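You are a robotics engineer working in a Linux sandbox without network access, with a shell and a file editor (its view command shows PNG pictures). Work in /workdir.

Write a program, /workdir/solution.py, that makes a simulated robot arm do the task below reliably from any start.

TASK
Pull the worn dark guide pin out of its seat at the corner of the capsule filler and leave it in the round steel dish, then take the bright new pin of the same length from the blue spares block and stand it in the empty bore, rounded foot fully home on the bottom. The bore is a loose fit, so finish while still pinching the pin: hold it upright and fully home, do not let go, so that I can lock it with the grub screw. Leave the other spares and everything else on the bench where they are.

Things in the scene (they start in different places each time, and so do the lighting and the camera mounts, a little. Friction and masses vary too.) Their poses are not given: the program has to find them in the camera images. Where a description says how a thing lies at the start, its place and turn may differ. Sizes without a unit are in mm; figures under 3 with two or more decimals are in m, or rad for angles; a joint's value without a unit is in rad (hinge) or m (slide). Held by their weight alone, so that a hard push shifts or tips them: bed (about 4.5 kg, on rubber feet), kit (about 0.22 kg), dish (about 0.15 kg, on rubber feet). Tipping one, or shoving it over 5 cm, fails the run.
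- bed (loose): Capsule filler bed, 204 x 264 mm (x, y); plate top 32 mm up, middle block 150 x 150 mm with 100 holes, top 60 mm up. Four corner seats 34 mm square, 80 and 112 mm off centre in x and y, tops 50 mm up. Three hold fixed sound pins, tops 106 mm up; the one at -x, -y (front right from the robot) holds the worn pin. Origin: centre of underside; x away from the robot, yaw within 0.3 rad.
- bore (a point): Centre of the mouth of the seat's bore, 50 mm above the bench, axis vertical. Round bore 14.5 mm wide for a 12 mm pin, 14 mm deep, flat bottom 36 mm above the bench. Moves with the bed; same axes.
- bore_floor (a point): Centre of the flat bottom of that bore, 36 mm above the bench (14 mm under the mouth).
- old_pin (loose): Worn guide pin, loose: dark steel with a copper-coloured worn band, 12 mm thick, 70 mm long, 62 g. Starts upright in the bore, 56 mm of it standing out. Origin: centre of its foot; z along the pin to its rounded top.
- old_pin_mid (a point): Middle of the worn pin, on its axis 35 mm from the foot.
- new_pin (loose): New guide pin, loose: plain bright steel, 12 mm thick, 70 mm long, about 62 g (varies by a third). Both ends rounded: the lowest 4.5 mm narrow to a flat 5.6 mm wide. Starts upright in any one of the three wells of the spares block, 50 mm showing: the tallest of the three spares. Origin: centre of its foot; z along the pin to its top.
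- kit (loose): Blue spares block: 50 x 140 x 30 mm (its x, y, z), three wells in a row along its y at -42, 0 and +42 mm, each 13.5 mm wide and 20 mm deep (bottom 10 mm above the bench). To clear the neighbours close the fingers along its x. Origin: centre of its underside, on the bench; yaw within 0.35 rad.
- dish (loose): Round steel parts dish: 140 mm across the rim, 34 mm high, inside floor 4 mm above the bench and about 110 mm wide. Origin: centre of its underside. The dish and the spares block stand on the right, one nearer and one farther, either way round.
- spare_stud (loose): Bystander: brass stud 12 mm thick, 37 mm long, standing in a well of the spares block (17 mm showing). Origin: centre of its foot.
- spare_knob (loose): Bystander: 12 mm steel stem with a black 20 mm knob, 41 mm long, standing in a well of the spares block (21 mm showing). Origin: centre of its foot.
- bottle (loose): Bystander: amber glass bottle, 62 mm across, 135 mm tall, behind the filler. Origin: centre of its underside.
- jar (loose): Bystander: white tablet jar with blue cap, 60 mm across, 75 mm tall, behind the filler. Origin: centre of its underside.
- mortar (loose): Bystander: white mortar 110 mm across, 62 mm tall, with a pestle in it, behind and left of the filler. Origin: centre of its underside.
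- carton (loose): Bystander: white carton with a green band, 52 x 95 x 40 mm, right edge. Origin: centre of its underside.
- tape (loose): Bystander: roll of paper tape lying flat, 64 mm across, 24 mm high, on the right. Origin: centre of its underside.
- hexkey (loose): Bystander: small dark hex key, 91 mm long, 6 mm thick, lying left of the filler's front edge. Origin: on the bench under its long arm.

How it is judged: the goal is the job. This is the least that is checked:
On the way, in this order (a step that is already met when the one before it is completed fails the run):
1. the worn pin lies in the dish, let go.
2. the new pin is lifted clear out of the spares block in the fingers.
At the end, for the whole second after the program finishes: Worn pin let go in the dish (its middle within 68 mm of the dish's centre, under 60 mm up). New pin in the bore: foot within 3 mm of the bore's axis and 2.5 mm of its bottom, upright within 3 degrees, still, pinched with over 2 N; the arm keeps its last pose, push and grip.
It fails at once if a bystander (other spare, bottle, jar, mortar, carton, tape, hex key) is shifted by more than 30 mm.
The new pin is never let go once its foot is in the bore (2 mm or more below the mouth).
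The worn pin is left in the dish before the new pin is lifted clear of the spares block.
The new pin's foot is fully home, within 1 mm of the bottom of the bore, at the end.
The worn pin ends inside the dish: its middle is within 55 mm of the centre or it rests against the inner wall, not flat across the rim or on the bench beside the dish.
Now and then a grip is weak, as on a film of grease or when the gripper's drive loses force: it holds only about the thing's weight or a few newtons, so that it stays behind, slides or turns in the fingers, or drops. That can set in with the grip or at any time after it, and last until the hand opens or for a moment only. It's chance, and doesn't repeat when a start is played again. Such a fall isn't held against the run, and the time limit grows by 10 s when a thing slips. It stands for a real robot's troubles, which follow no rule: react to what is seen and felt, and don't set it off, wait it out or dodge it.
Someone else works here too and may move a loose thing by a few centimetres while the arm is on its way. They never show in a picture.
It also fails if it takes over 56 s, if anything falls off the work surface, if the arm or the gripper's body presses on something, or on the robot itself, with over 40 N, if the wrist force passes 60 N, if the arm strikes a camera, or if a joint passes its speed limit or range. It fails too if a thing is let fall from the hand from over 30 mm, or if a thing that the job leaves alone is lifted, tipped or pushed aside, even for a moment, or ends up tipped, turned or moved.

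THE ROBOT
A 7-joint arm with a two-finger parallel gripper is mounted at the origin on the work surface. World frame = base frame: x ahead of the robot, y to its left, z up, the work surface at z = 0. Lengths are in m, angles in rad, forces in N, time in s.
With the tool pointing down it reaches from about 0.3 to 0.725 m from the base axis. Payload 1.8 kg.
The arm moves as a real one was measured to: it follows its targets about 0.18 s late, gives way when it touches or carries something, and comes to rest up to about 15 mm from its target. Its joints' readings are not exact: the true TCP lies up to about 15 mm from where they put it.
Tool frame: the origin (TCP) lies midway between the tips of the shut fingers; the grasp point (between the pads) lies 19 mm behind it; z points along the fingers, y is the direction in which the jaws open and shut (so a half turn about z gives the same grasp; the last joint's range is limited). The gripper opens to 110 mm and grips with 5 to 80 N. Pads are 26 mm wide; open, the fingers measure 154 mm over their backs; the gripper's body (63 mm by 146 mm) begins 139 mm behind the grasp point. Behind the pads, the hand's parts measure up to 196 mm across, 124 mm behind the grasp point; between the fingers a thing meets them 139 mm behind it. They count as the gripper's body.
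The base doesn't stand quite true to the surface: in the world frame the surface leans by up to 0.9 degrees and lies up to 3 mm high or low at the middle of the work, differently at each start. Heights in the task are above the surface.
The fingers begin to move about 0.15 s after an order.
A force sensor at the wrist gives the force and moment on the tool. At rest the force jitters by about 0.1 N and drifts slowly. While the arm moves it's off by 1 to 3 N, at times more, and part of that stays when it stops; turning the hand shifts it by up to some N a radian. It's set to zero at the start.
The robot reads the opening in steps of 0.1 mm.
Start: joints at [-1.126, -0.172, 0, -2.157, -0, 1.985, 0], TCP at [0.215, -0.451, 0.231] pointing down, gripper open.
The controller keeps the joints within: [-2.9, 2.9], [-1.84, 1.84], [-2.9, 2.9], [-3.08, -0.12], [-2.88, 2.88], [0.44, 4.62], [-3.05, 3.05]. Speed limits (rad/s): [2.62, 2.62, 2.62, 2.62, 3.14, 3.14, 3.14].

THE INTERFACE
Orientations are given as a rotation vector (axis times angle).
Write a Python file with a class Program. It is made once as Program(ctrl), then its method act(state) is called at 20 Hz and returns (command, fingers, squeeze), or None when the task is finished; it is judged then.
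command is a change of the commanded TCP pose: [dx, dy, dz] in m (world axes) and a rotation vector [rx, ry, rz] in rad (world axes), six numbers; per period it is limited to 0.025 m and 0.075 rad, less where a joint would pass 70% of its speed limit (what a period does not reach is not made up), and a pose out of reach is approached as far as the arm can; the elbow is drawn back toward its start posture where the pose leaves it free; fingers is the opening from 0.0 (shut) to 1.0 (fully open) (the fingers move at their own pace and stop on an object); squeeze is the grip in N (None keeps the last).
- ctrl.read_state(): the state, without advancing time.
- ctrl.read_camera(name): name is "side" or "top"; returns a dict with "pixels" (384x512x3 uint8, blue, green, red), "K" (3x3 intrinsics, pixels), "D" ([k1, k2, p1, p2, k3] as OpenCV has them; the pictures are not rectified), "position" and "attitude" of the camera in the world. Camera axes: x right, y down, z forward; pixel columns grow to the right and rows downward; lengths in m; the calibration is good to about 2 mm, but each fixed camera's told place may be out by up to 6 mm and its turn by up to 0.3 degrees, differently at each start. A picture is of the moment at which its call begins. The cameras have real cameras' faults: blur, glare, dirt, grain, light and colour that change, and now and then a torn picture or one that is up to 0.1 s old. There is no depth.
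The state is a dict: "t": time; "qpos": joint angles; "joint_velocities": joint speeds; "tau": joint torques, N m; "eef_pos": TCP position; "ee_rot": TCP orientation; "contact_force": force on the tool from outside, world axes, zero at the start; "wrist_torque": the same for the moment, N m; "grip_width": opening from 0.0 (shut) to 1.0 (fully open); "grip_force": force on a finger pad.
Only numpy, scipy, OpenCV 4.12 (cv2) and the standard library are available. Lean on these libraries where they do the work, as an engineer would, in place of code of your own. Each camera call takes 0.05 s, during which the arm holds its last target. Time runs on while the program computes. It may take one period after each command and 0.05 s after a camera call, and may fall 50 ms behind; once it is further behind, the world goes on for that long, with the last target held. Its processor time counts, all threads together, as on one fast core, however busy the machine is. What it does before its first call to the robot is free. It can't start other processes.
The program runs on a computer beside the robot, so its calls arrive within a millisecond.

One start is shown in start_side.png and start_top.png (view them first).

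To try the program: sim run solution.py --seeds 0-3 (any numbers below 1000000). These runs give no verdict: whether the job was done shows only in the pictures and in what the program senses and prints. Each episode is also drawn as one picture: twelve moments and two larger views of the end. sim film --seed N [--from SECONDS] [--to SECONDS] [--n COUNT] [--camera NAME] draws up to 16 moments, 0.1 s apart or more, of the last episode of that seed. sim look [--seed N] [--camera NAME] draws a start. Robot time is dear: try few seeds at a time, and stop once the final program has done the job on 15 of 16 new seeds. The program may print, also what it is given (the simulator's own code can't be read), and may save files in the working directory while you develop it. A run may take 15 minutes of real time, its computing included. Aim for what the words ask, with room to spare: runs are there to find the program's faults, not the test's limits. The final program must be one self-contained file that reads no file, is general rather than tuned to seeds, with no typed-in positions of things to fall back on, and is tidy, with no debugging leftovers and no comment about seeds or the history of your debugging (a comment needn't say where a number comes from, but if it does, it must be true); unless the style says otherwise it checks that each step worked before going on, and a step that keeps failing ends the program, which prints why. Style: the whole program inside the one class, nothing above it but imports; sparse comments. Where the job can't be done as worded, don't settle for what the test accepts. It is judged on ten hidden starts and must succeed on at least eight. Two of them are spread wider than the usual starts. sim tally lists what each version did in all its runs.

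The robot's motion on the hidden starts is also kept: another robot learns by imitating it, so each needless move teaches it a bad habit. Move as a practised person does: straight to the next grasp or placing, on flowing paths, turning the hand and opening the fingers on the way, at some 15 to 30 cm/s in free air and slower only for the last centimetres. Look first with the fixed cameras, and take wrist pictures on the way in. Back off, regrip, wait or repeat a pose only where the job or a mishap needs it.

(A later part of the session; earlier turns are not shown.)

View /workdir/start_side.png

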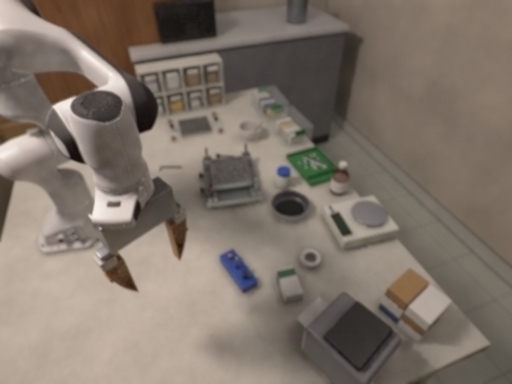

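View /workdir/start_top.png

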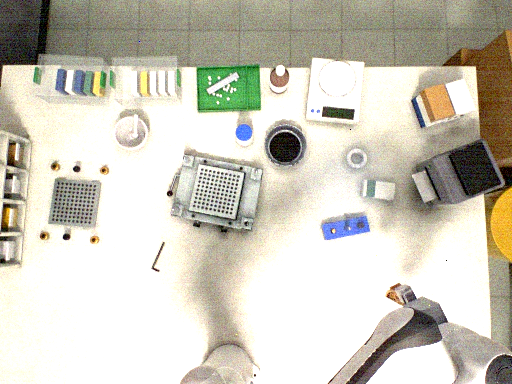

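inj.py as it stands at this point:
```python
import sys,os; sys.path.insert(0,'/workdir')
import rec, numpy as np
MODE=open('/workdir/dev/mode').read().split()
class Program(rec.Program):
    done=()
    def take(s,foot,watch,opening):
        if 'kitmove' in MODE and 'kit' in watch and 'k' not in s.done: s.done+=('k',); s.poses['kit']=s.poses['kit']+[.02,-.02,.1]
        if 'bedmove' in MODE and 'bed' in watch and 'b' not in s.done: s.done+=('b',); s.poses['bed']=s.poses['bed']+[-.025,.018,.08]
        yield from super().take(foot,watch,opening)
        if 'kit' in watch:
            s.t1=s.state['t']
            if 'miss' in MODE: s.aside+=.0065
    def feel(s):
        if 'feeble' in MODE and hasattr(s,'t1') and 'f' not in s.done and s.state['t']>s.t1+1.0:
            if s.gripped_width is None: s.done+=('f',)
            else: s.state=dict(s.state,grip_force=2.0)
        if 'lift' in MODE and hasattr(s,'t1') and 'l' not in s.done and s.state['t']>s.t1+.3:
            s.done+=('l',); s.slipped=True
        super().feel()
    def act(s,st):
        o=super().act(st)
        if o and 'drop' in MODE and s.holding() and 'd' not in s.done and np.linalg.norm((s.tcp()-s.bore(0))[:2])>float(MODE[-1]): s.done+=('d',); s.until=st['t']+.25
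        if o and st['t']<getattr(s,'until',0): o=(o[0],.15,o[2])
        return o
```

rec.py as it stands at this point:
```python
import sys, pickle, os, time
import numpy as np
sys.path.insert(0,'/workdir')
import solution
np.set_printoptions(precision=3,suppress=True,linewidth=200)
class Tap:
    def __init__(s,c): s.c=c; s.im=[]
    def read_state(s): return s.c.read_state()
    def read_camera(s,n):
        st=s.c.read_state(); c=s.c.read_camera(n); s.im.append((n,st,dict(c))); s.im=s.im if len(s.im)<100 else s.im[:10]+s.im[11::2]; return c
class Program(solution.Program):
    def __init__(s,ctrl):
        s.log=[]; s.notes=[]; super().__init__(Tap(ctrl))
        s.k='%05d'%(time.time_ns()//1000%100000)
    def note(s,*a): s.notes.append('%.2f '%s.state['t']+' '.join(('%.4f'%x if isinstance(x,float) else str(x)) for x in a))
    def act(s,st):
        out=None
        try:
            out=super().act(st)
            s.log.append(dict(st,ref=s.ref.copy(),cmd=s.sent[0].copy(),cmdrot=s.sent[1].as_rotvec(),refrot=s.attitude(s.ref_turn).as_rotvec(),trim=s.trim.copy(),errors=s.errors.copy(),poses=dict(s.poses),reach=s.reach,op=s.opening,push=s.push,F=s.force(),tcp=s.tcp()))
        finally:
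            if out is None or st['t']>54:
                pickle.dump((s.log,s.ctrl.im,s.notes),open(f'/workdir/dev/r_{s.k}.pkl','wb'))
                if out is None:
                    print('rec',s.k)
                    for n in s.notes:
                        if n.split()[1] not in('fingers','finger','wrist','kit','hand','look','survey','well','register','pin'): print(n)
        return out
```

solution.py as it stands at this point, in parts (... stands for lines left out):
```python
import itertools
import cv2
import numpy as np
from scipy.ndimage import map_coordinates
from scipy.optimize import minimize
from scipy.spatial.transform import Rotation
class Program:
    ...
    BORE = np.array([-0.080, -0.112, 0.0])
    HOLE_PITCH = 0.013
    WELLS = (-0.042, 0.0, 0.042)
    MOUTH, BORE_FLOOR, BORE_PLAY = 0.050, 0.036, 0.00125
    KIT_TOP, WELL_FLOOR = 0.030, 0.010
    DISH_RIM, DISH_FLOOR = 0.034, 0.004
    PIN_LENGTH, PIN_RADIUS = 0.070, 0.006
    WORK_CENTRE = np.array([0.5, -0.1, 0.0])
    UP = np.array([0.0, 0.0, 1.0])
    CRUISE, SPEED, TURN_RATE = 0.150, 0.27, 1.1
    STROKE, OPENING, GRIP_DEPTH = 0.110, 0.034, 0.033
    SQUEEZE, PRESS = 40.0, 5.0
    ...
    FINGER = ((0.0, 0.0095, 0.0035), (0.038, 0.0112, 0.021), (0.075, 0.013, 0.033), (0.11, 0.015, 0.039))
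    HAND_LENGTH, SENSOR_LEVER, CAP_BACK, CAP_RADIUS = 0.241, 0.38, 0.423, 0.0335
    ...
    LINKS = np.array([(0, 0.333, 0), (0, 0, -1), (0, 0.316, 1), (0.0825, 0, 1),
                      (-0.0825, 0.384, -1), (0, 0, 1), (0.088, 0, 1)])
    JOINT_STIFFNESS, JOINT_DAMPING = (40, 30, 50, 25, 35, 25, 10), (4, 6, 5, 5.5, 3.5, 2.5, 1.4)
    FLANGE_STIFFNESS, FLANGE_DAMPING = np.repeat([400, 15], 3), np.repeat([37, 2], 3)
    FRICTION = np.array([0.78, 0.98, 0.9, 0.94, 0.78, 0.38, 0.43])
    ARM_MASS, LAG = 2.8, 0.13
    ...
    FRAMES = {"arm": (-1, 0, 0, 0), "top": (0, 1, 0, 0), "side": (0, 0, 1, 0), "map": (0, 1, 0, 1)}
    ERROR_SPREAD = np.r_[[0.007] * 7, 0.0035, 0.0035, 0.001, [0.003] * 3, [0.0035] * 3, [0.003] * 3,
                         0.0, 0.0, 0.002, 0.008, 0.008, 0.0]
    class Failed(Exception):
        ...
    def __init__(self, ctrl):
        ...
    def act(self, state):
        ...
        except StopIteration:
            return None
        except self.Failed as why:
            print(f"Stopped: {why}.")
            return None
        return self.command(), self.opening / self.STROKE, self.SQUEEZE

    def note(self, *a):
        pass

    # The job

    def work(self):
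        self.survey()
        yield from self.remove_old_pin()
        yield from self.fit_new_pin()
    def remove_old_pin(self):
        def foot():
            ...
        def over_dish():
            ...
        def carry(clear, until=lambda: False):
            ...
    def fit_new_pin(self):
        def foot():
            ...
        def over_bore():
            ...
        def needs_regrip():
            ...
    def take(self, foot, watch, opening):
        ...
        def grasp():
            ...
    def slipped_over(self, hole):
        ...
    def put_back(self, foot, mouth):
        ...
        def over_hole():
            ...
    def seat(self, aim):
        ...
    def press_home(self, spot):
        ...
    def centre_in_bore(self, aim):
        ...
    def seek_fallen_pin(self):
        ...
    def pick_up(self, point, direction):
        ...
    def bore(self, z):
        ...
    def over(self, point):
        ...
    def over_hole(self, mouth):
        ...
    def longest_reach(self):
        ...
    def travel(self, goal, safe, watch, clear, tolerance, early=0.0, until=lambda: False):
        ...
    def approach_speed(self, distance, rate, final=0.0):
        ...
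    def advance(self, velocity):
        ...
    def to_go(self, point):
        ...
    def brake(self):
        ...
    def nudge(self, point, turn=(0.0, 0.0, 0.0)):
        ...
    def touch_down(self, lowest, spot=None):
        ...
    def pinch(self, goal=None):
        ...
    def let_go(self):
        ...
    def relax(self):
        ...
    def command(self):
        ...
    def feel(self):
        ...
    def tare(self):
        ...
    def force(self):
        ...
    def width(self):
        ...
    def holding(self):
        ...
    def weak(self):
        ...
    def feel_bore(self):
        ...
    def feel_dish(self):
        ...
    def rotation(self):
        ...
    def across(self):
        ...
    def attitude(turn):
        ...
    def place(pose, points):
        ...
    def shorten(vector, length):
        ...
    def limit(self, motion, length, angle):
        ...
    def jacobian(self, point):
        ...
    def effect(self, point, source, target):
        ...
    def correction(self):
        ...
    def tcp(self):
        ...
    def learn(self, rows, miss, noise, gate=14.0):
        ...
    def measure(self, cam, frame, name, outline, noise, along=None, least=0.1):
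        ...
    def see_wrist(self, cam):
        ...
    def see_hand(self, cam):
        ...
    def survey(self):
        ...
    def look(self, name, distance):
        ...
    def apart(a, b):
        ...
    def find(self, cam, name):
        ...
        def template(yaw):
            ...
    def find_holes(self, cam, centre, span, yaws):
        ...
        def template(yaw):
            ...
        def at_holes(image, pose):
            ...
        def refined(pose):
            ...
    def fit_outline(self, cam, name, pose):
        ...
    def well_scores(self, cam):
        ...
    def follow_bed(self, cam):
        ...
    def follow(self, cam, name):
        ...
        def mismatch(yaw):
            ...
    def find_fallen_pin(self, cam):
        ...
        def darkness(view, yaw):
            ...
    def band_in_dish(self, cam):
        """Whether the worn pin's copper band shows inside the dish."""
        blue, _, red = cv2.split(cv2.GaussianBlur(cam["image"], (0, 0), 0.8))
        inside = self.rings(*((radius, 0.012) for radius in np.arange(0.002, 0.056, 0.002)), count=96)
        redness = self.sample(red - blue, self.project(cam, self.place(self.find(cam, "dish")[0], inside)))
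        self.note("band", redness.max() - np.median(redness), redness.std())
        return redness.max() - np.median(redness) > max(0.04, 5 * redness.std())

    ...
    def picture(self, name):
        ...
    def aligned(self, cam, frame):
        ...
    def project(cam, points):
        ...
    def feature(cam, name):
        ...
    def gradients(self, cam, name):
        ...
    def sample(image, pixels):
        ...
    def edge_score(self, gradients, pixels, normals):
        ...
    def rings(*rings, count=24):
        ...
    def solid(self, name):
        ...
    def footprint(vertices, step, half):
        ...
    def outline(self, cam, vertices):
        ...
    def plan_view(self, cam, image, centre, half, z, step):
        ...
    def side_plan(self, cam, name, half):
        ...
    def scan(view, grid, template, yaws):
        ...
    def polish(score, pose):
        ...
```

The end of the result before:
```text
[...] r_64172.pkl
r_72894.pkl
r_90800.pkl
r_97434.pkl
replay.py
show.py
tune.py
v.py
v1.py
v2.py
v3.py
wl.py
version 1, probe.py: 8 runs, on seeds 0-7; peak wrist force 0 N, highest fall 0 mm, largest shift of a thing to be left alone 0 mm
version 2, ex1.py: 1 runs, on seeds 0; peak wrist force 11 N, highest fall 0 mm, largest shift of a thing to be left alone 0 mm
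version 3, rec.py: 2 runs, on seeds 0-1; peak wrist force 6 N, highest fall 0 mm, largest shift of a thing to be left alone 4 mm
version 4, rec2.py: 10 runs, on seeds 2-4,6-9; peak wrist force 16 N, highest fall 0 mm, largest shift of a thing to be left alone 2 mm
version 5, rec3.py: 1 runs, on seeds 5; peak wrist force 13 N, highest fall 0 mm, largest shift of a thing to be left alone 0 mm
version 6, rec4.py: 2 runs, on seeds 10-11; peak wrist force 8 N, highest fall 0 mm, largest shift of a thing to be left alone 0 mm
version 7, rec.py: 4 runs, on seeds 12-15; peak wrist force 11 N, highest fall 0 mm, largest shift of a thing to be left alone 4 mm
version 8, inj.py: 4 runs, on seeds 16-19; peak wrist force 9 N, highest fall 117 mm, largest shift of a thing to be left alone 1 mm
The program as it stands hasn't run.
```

```bash
cd /workdir && sed -n 315,590p solution.py
```

```text
            self.spin = self.spin + self.shorten(gate * self.shorten(5 * turn, self.TURN_RATE) - self.spin, 4 * self.dt)
            self.ref_turn = self.ref_turn + self.spin * self.dt
            yield
            miss = self.tcp() - point
            centred = np.linalg.norm(miss[:2]) < tolerance and np.linalg.norm(turn) < 0.05
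            if centred and (abs(miss[2]) < early if early else height - point[2] < 0.003):
                self.spin = np.zeros(3)
                return

    def approach_speed(self, distance, rate, final=0.0):
        return np.sign(distance) * min(np.sqrt(final ** 2 + 0.7 * abs(distance)), final + rate * abs(distance), self.SPEED)

    def advance(self, velocity):
        self.accel = self.shorten((self.shorten(velocity, self.SPEED) - self.velocity) / self.dt, 1.2)
        if self.weak():
            self.accel[2] = min(self.accel[2], 0.6)
        self.velocity = self.velocity + self.accel * self.dt
        self.ref = self.ref + self.velocity * self.dt

    def to_go(self, point):
        return point - self.correction()[0] - self.ref

    def brake(self):
        while np.linalg.norm(self.velocity) > 0.001:
            self.advance(np.zeros(3))
            yield
        self.accel, self.spin = np.zeros((2, 3))

    def nudge(self, point, turn=(0.0, 0.0, 0.0)):
        for tick in range(24):
            self.advance(7 * self.to_go(point))
            self.ref_turn = self.ref_turn + np.multiply(turn, (tick < 6) / 6)
            yield
            if tick > 6 and np.linalg.norm(self.tcp() - point) < 0.0012:
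                break
        yield from self.brake()

    def touch_down(self, lowest, spot=None):
        """Go down slowly, giving way sideways; True if something stops the hand above `lowest`."""
        self.tare()
        stalled, carrying = 0, self.holding()
        for _ in range(100):
            if stalled > 1 or carrying != self.holding() or self.tcp()[2] < lowest + 0.001:
                break
            if np.linalg.norm(self.force()[:2]) > 0.7:
                spot, self.ref = None, np.r_[self.state["eef_pos"][:2], self.ref[2]]
                self.servo[:2] = 0
            self.advance(np.r_[np.zeros(2) if spot is None else 4 * self.to_go(spot)[:2], -0.035])
            yield
            sinking = -(self.jacobian(self.state["eef_pos"]) @ self.state["joint_velocities"])[2]
            behind = self.state["eef_pos"][2] - self.ref[2]
            blocked = abs(sinking) < 0.012 and behind > (0.004 if self.force()[2] > 2.5 else 0.012)
            stalled = stalled + 1 if blocked else 0
        self.note("td", stalled, self.tcp(), self.force())
        self.relax()
        return stalled > 1

    def pinch(self, goal=None):
        """Close the fingers gently while the hand settles, then let the pin draw the hand into line."""
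        self.tare()
        self.opening = min(self.opening, 0.028)
        shut = 0
        while shut < 8 and not (shut > 1 and self.state["grip_force"] > 0.9 * self.SQUEEZE):
            if goal and self.width() > 0.017 and np.linalg.norm(self.force()[:2]) < 0.7:
                self.advance(5 * self.to_go(goal()[0]))
            else:
                self.relax()
                self.servo[:] = 0
            self.opening = max(0.0, self.opening - 0.004)
            shut += self.opening == 0
            yield
        self.relax()
        self.gripped_width = self.width()
        self.slipped = self.weak()
        self.note("pinch", self.force(), self.width(), self.state["grip_force"])

    def let_go(self):
        yield from self.brake()
        self.opening, self.gripped_width, self.slipped, self.reach = self.OPENING, None, False, 0.0
        for _ in range(20):
            if self.width() > 0.018:
                return
            yield
        raise self.Failed("the fingers did not open")

    def relax(self):
        """Stop, and take the place where the hand is for the reference."""
        self.ref, self.trail, self.push = self.state["eef_pos"].copy(), [], 0.0
        self.velocity, self.accel, self.spin = np.zeros((3, 3))
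        self.servo[:] = 1

    def command(self):
        """The step toward the reference pose, with the arm's friction, damping and give allowed for."""
        now, tcp, joint_speeds = self.state["t"], self.state["eef_pos"], self.state["joint_velocities"]
        self.trail = self.trail[-12:] + [np.r_[now, self.ref, self.ref_turn]]
        times, *columns = np.transpose(self.trail)
        due = np.array([np.interp(now - self.LAG, times, column) for column in columns])
        miss = self.servo * np.r_[due[:3] - tcp, (self.attitude(due[3:]) * self.rotation().inv()).as_rotvec()]

        jac, flange = self.jacobian(tcp), self.jacobian(tcp - self.rotation().apply([0, 0, self.HAND_LENGTH]))
        inverse = np.linalg.pinv(jac)
        stiffness = np.diag(self.JOINT_STIFFNESS) + flange.T * self.FLANGE_STIFFNESS @ flange
        damping = np.diag(self.JOINT_DAMPING) + flange.T * self.FLANGE_DAMPING @ flange
        twist = np.r_[self.velocity, self.spin]
        heading = inverse @ (twist + 7 * miss - jac @ joint_speeds) + joint_speeds
        torque = (self.FRICTION * np.tanh(heading / 0.02) + damping @ inverse @ twist
                  + self.ARM_MASS * flange[:3].T @ self.accel - self.push * jac[2])
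        ahead = jac @ np.linalg.solve(stiffness, torque) - 0.06 * twist + 0.27 * self.limit(miss, 0.006, 0.02)
        self.ahead += 0.8 * (ahead - self.ahead)
        gain = 2.6 / (1 + (np.linalg.norm(self.velocity) / 0.16) ** 2)
        self.trim = self.limit(self.trim + gain * self.dt * self.limit(miss, 0.002, 0.01), 0.012, 0.05)

        offset = self.ahead + self.trim
        turn = Rotation.from_rotvec(offset[3:]) * self.attitude(self.ref_turn) * self.sent[1].inv()
        step = np.r_[self.ref + offset[:3] - self.sent[0], turn.as_rotvec()]
        step /= max(1, np.linalg.norm(step[:3]) / 0.0245, np.linalg.norm(step[3:]) / 0.073,
                    np.abs(inverse @ step).max() / 0.08)
        self.sent = (self.sent[0] + step[:3], Rotation.from_rotvec(step[3:]) * self.sent[1])
        return step

    # Touch

    def feel(self):
        # Sideways the force is taken from the moment, which is the quieter signal.
        mx, my, _ = self.state["wrist_torque"] / self.SENSOR_LEVER
        self.wrenches = self.wrenches[-4:] + [np.array([-my, mx, self.state["contact_force"][2]])]
        if self.gripped_width is not None and (self.weak() or abs(self.width() - self.gripped_width) > 0.0008):
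            if not self.slipped: self.note("slip", self.tcp(), self.width(), self.state["grip_force"])
            self.slipped = True
        self.feeble_ticks = self.feeble_ticks + 1 if self.holding() and self.state["grip_force"] < 2.6 else 0

    def tare(self):
        self.zero = np.median(self.wrenches, axis=0)

    def force(self):
        return self.wrenches[-1] - self.zero

    def width(self):
        return self.state["grip_width"] * self.STROKE

    def holding(self):
        return self.gripped_width is not None and 0.0015 < self.width() < 0.015

    def weak(self):
        return self.holding() and self.state["grip_force"] < 0.85 * self.SQUEEZE

    def feel_bore(self):
        """The pinched worn pin has drawn the hand to within the bore's play of its axis."""
        jaws = self.rotation().apply([0, 1, 0])
        play = self.BORE_PLAY * np.clip(self.force() @ jaws / 0.5, -1, 1)
        miss = (self.bore(self.tcp()[2]) - self.tcp()) @ jaws - play
        self.note("feel", miss, play)
        self.learn(jaws[None] @ self.effect(self.tcp(), "arm", "map")[:3], np.array([miss]), 0.0008 ** 2, np.inf)
        self.reach = self.tcp()[2] - self.BORE_FLOOR
        self.lifted_from = (self.state["eef_pos"][2], self.effect(self.tcp(), "arm", "map")[2])

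    def feel_dish(self):
        """The worn pin has gone from the bore's floor to the dish's, a known step down."""
        height, row = self.lifted_from
        rows = self.effect(self.tcp(), "arm", "map")[2:3] - row
        miss = self.DISH_FLOOR - self.BORE_FLOOR - (self.state["eef_pos"][2] - height) - rows @ self.errors
        self.note("dishz", miss)
        self.learn(rows, miss, 0.001 ** 2, 9.0)

    # Geometry and calibration

    def rotation(self):
        return Rotation.from_rotvec(self.state["ee_rot"])

    def across(self):
        """The level direction across the width of the pads."""
        return self.rotation().apply([1, 0, 0]) * [1, 1, 0]

    @staticmethod
    def attitude(turn):
        """The hand's orientation for a turn away from pointing straight down."""
        return Rotation.from_rotvec(turn) * Rotation.from_rotvec([np.pi, 0, 0])

    @staticmethod
    def place(pose, points):
        c, s = np.cos(pose[2]), np.sin(pose[2])
        return np.asarray(points) @ np.array([[c, s, 0], [-s, c, 0], [0, 0, 1]]) + [pose[0], pose[1], 0]

    @staticmethod
    def shorten(vector, length):
        return vector * min(1.0, length / max(np.linalg.norm(vector), 1e-12))

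    def limit(self, motion, length, angle):
        return np.r_[self.shorten(motion[:3], length), self.shorten(motion[3:], angle)]

    def jacobian(self, point):
        frame, origin, joints = np.eye(3), np.zeros(3), []
        turns = Rotation.from_euler("XZ", np.c_[self.LINKS[:, 2] * np.pi / 2, self.state["qpos"]])
        for (a, d, _), turn in zip(self.LINKS, turns.as_matrix()):
            origin = origin + a * frame[:, 0]
            frame = frame @ turn
            origin = origin + d * frame[:, 2]
            joints.append((point - origin, frame[:, 2]))
        arms, axes = np.transpose(joints, (1, 0, 2))
        return np.hstack([np.cross(axes, arms), axes]).T

    def effect(self, point, source, target):
        """How the calibration errors shift and turn a point of one frame as another frame has it."""
        blocks = [self.jacobian(point)]
        for pivot in (self.eyes["top"], self.eyes["side"], self.WORK_CENTRE):
            blocks.append(np.eye(6))
            blocks[-1][:3, 3:] = np.cross(np.eye(3), point - pivot).T
        weights = np.subtract(self.FRAMES[target], self.FRAMES[source])
        return np.hstack([weight * block for weight, block in zip(weights, blocks)])

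    def correction(self):
        motion = self.effect(self.state["eef_pos"], "arm", "map") @ self.errors
        return motion[:3], Rotation.from_rotvec(motion[3:])

    def tcp(self):
        return self.state["eef_pos"] + self.correction()[0]

    def learn(self, rows, miss, noise, gate=14.0):
        weight = np.linalg.inv(rows @ self.cov @ rows.T + noise)
        if miss @ weight @ miss < gate:
            gain = self.cov @ rows.T @ weight
            self.errors += gain @ miss
            self.cov -= gain @ rows @ self.cov

    def measure(self, cam, frame, name, outline, noise, along=None, least=0.1):
        """Match an outline to the picture and learn from its shift; `along` is a direction it cannot show."""
        points, normals = outline
        view, centre = self.aligned(cam, frame), points.mean(axis=0)
        rates = (self.project(view, centre + 0.001 * np.eye(3)) - self.project(view, centre)).T / 0.001
        directions = np.eye(2)
        if along is not None:
            du, dv = rates @ along
            directions = np.array([[-dv, du]]) / np.hypot(du, dv)
        rates = directions @ rates
        rows = rates @ self.effect(centre, frame, cam["name"])[:3]
        noise = np.diag(np.square(noise[:len(rows)]))
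        if frame == "arm":
            # The picture may be a little old.
            smear = 0.04 * rates @ self.jacobian(centre)[:3] @ self.state["joint_velocities"]
            noise += np.outer(smear, smear)
            self.cov[:7, :7] += 0.0002 ** 2 * np.eye(7)
        span = int(np.clip(3.5 * np.sqrt(np.diag(rows @ self.cov @ rows.T + noise).max()) + 1, 2, 12))
        gradients, pixels, shift = self.gradients(cam, name), self.project(view, points), np.zeros(len(rows))
        for step, count in ((1.0, span), (0.25, 3), (0.06, 3)):
            shifts = shift + step * np.array(list(itertools.product(range(-count, count + 1), repeat=len(rows))))
            scores = self.edge_score(gradients, pixels + (shifts @ directions)[:, None], normals)
            shift = shifts[scores.argmax()]
        seen = scores.max() > least and np.abs(shift).max() < span + 0.5
        if seen:
            self.learn(rows, shift, noise)
        self.note(name, centre, shift, scores.max(), np.sqrt(np.diag(noise)), self.correction()[0] * 1e3)
        return seen

    def see_wrist(self, cam):
        """The dark cap on top of the wrist, in the top camera."""
        cap = self.state["eef_pos"] + self.rotation().apply(self.rings((self.CAP_RADIUS, -self.CAP_BACK)))
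        pixels = self.project(cam, cap)
        if np.all((pixels > 12) & (pixels < np.array(cam["image"].shape[1::-1]) - 12)):
            self.measure(cam, "arm", "wrist", self.outline(cam, cap), (0.6, 0.6))

    def see_hand(self, cam):
        """The brown fingers, in the side camera."""
        tcp, hand = self.state["eef_pos"], self.rotation()
        fingers = [tcp + hand.apply([(a * half, side * (self.width() / 2 + b * thick), -back)
                                     for back, half, thick in self.FINGER for a in (-1, 1) for b in (0, 1)])
                   for side in (-1, 1)]
        parts = []
        for finger, other in (fingers, fingers[::-1]):
            cover = cv2.convexHull(self.project(cam, other).astype(np.float32))
            points, normals = self.outline(cam, finger)
            bare = np.array([cv2.pointPolygonTest(cover, tuple(p), True) < 0.2 for p in self.project(cam, points)])
            bare &= hand.inv().apply(tcp - points)[:, 2] < 0.095
            parts.append((points[bare], normals[bare]))
        outline = [np.vstack(part) for part in zip(*parts)]
        if abs((tcp - cam["position"]) @ self.across()) < 0.25:
            self.measure(cam, "arm", "finger backs", outline, (0.4,), self.UP)
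```

```bash
cd /workdir && sed -i 's/return redness.max() - np.median(redness) > max(0.04, 5 \* redness.std())/return redness.max() - np.median(redness) > 0.18/' solution.py && cp solution.py dev/src.py && cat > dev/build.py <<'E'
import re
s=open('/workdir/dev/src.py').read()
s=s.replace("    def note(self, *a):\n        pass\n\n","")
s=''.join(l for l in s.splitlines(True) if 'self.note(' not in l)
open('/workdir/solution.py','w').write(s)
E
sed -i "s#sys.path.insert(0,'/workdir')\$#sys.path.insert(0,'/workdir/dev')#; s/^import solution/import src as solution/" rec.py && head -5 rec.py && echo "lift" > dev/mode && sim run inj.py --seeds 19
```

```text
import sys, pickle, os, time
import numpy as np
sys.path.insert(0,'/workdir/dev')
import src as solution
np.set_printoptions(precision=3,suppress=True,linewidth=200)
seed 19: ran (17.0 s, 0.05 s of it while the program computed)
  peaks (forces smoothed over 0.04 s; joint_speed as a share of its limit): {'wrist_N': 8.07, 'joint_speed': 0.43}
  printed:
    Done: the new pin is home (pinch 40 N, push 7 N).
    rec 48209
    3.40 pinch [ 0.099 -0.261 -0.582] 0.0085 39.9913
    3.40 aside [-1.064  0.92  35.38 ]
    3.40 feel 0.0004 0.0006
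    6.25 td 2 [ 0.667 -0.225  0.04 ] [-0.706  0.272  4.971]
    6.25 dishz [-0.]
    9.45 pinch [ 0.051  0.111 -0.477] 0.0085 39.9968
    9.45 aside [-0.291  0.013 35.398]
    9.80 putback
    12.25 td 0 [ 0.415 -0.185  0.046] [-0.069 -0.364  0.083]
    13.00 pinch [-0.159 -0.464 -0.743] 0.0085 39.9986
    13.00 aside [ 0.037 -0.031 35.312]
    15.35 td 2 [ 0.469 -0.055  0.072] [-2.435 -0.082  8.828]
    15.70 short 0.0011 False False
    15.70 end [-0.     0.     0.001] [-0.012 -0.529  6.551] 0.0085
seed 19 drawn, picture: /workdir/pics/film_33_19.png
1 run
```

```bash
cd /workdir && python3 -c "
import pickle,numpy as np
np.set_printoptions(precision=4,suppress=True,linewidth=200)
log,im,notes=pickle.load(open('dev/r_48209.pkl','rb'))
for l in log:
    if 9.3<l['t']<13.2 and round(l['t']*20)%2==0: print('%.2f'%l['t'],l['tcp'],l['F'],l['grip_width']*.11)
"
```

View /workdir/pics/film_33_19.png

```text
9.40 [ 0.4149 -0.1848  0.0454] [-0.0299 -0.5199 -0.4897] 0.01022552036199095
9.50 [ 0.4149 -0.1849  0.0455] [ 0.023  -0.0059 -0.3619] 0.00852126696832579
9.60 [ 0.4153 -0.1852  0.0462] [ 0.0687 -0.0018 -1.9451] 0.00852126696832579
9.80 [ 0.4158 -0.1858  0.0659] [ 0.0776 -0.0393 -1.662 ] 0.00852126696832579
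9.90 [ 0.4155 -0.1859  0.092 ] [ 0.0673 -0.0248 -1.7522] 0.00852126696832579
10.00 [ 0.415  -0.1859  0.1214] [ 0.0935 -0.0557 -0.6334] 0.00852126696832579
10.10 [ 0.4144 -0.186   0.1399] [-0.0366  0.0465  2.7661] 0.00852126696832579
10.20 [ 0.4144 -0.1861  0.144 ] [ 0.075  -0.0344  0.7506] 0.00852126696832579
10.40 [ 0.4126 -0.1852  0.1253] [-0.0614  0.0388 -2.0963] 0.00852126696832579
10.50 [ 0.4126 -0.1852  0.1136] [ 0.0505  0.0027 -1.5176] 0.00852126696832579
10.70 [ 0.4135 -0.1853  0.0968] [-0.1109  0.047  -1.4292] 0.00852126696832579
10.80 [ 0.4145 -0.1856  0.0941] [ 0.1    -0.0585  0.2985] 0.00852126696832579
10.90 [ 0.4148 -0.1856  0.0928] [ 0.0615 -0.008   0.4929] 0.00852126696832579
11.00 [ 0.4144 -0.1854  0.0911] [-0.0504  0.0067  0.9539] 0.00852126696832579
11.10 [ 0.4141 -0.1853  0.0883] [-0.0737 -0.0018  1.3063] 0.00852126696832579
11.20 [ 0.414  -0.1852  0.0844] [-0.0978 -0.0081  1.2031] 0.00852126696832579
11.30 [ 0.4145 -0.1852  0.0802] [-0.0327 -0.0034  0.7589] 0.00852126696832579
11.40 [ 0.4151 -0.1853  0.0759] [ 0.0293 -0.0406  1.029 ] 0.00852126696832579
11.50 [ 0.4151 -0.1852  0.0716] [-0.005  -0.0301  0.4255] 0.00852126696832579
11.60 [ 0.4147 -0.1851  0.0678] [-0.0276 -0.0268  1.1539] 0.00852126696832579
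11.70 [ 0.4143 -0.1849  0.0644] [-0.0343 -0.01    0.3208] 0.00852126696832579
11.80 [ 0.4144 -0.1847  0.0616] [-0.0662 -0.0087  0.8161] 0.00852126696832579
11.90 [ 0.415  -0.1848  0.059 ] [-0.0267 -0.061   0.4206] 0.00852126696832579
12.00 [ 0.4154 -0.1849  0.0559] [-0.0936 -0.1412  0.6136] 0.00852126696832579
12.10 [ 0.4152 -0.185   0.0523] [-0.0214 -0.0414  1.0331] 0.00852126696832579
12.20 [ 0.4148 -0.1847  0.0482] [-0.0819 -0.3621  0.483 ] 0.00852126696832579
12.30 [ 0.4152 -0.1849  0.045 ] [-1.5351  0.9583 13.0239] 0.00852126696832579
12.40 [ 0.416  -0.1852  0.0454] [-1.3086 -0.1475  3.783 ] 0.00852126696832579
12.50 [ 0.4159 -0.1847  0.0453] [-0.0336 -0.0479  1.3764] 0.02822669683257918
12.60 [ 0.4157 -0.1838  0.0452] [ 0.0118  0.1348 -0.4292] 0.03333945701357466
12.70 [ 0.4154 -0.1836  0.0451] [ 0.0433  0.143  -0.1715] 0.033872036199095026
12.80 [ 0.4148 -0.1841  0.045 ] [ 0.0239  0.0907 -0.3397] 0.022900904977375566
12.90 [ 0.4145 -0.1847  0.0451] [ 0.0057 -0.0517 -0.2494] 0.014273122171945702
13.00 [ 0.4144 -0.1848  0.0453] [-0.1587 -0.4645 -0.7431] 0.00852126696832579
```

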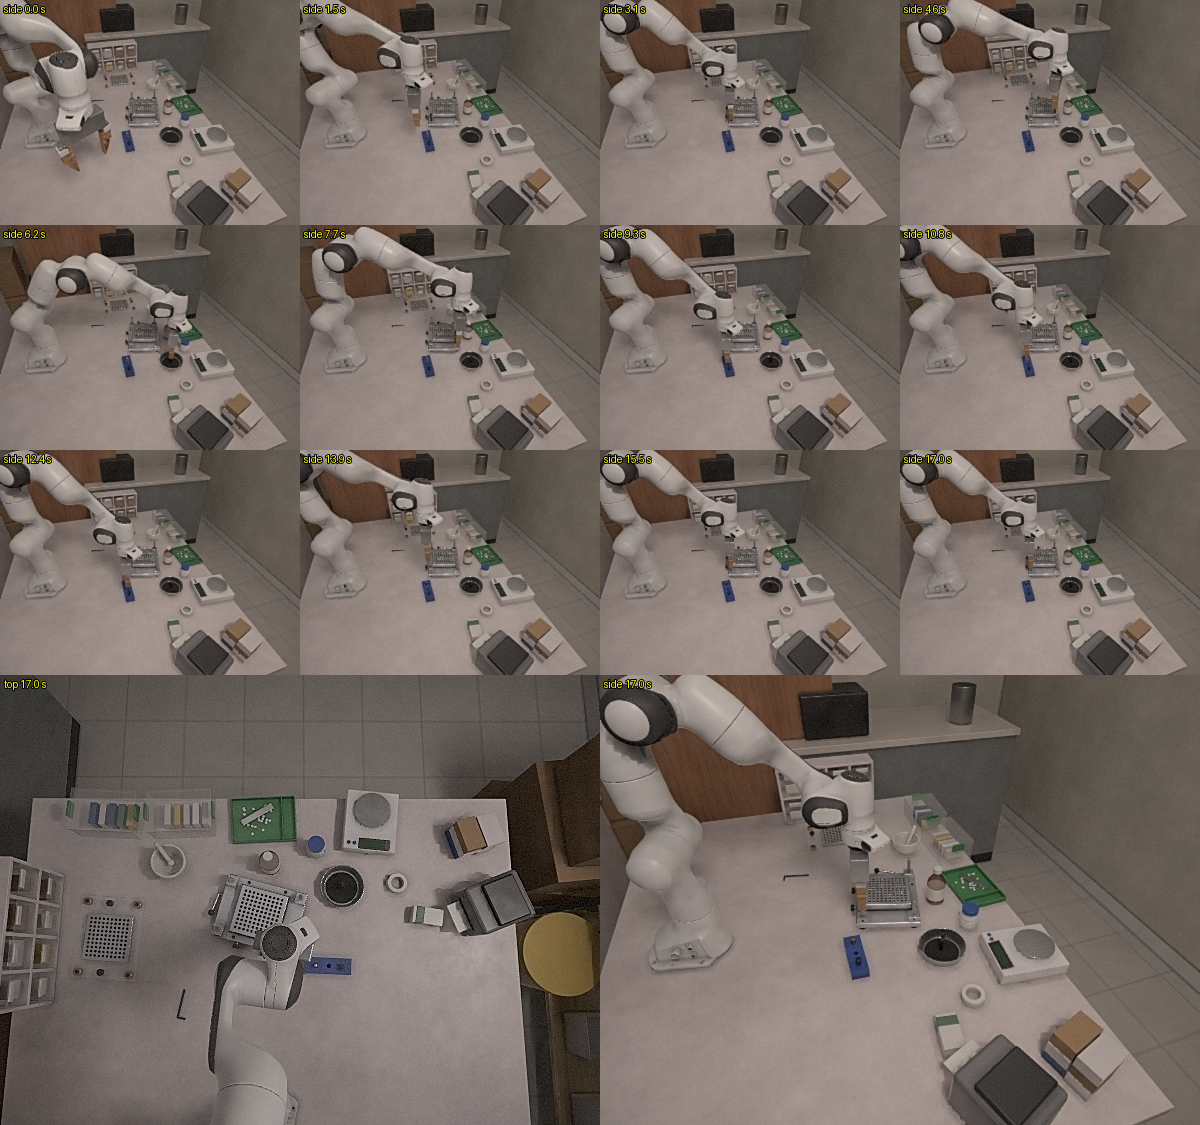

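```bash
cd /workdir && echo "miss drop 0.07" > dev/mode && sim run inj.py --seeds 17 && echo "miss bedmove drop 0.03" > dev/mode && sim run inj.py --seeds 18
```

```text
seed 17: ran (21.17 s, 0.32 s of it while the program computed)
  peaks (forces smoothed over 0.04 s; joint_speed as a share of its limit): {'wrist_N': 9.4, 'joint_speed': 0.43}
  printed:
    Done: the new pin is home (pinch 40 N, push 5 N).
    rec 38277
    3.35 pinch [-0.011 -0.045 -0.931] 0.0086 39.9988
    3.35 aside [-1.093  0.853 36.226]
    3.35 feel 0.0007 0.0001
    4.55 slip [ 0.552 -0.156  0.188] 0.0134 0.0000
    7.20 fallen 0.14436114 [ 0.68  -0.289  0.02 ] 0.5236
    7.20 band 0.21743225 0.012793482
    9.82 pinch [-0.027  0.046 -0.796] 0.0084 39.9994
    9.82 aside [ 0.001 -1.826 35.786]
    11.82 slip [ 0.425 -0.072  0.147] 0.0070 30.0721
    12.72 td 2 [ 0.43  -0.063  0.092] [-0.935  0.266  7.262]
    13.07 short 0.0198 True False
    14.77 free []
    15.97 td 2 [ 0.435 -0.065  0.078] [-0.899 -0.008  5.021]
    16.32 short 0.0061 True False
    17.87 captive [9.159 5.178] 0.0419 6.6227
    19.52 td 2 [ 0.432 -0.064  0.078] [-1.126  0.548  6.659]
    19.87 end [-0.004 -0.    -0.   ] [0.308 0.095 5.439] 0.0056
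seed 17 drawn, picture: /workdir/pics/film_34_17.png
1 run
seed 18: ran (27.56 s, 1.06 s of it while the program computed)
  peaks (forces smoothed over 0.04 s; joint_speed as a share of its limit): {'wrist_N': 8.19, 'joint_speed': 0.39}; upsets: ['dish was moved 35 mm at 6.2 s']
  printed:
    Done: the new pin is home (pinch 40 N, push 6 N).
    rec 07637
    0.25 moved bed [ 0.025 -0.018 -0.081]
    3.55 pinch [-0.036 -0.34  -1.176] 0.0086 39.9803
    3.55 aside [-0.822 -0.069 35.964]
    3.55 feel -0.0009 0.0009
    3.70 slip [0.475 0.015 0.072] 0.0089 12.8577
    3.70 putback
    4.15 td 0 [0.475 0.014 0.072] [0.23  0.261 0.037]
    4.85 pinch [ 0.026 -0.007  0.087] 0.0067 39.5775
    4.85 aside [-1.217  0.706 36.471]
    4.85 feel 0.0007 0.0000
    5.90 slip [ 0.533 -0.078  0.191] 0.0124 0.0033
    8.55 fallen 1.0291634 [ 0.515 -0.175  0.02 ] 1.8326
    9.00 fallen 0.9465412 [ 0.512 -0.172  0.02 ] 1.8326
    9.49 fallen 0.86976343 [ 0.509 -0.175  0.02 ] 1.8326
    10.00 fallen 0.6935708 [ 0.512 -0.175  0.02 ] 1.8326
    13.66 td 0 [ 0.514 -0.174 -0.003] [-1.821  2.018  6.424]
    14.16 pinch [0.243 0.092 2.926] 0.0060 40.0302
    14.51 moved dish [0.03  0.015 0.   ]
    16.76 td 2 [ 0.656 -0.223  0.003] [-1.635  0.423  7.232]
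    19.96 pinch [-0.162 -0.675  0.513] 0.0066 36.9189
    19.96 aside [-0.548  0.168 35.055]
    22.51 td 2 [0.471 0.016 0.085] [-1.203 -0.243  6.853]
    22.86 short 0.0142 False False
    24.56 free []
    25.81 td 2 [0.475 0.014 0.072] [-1.369 -0.355  6.714]
    26.16 short 0.0006 False False
    26.16 end [-0.    -0.     0.001] [ 0.186 -0.105  5.619] 0.0061
seed 18 drawn, picture: /workdir/pics/film_35_18.png
1 run
```

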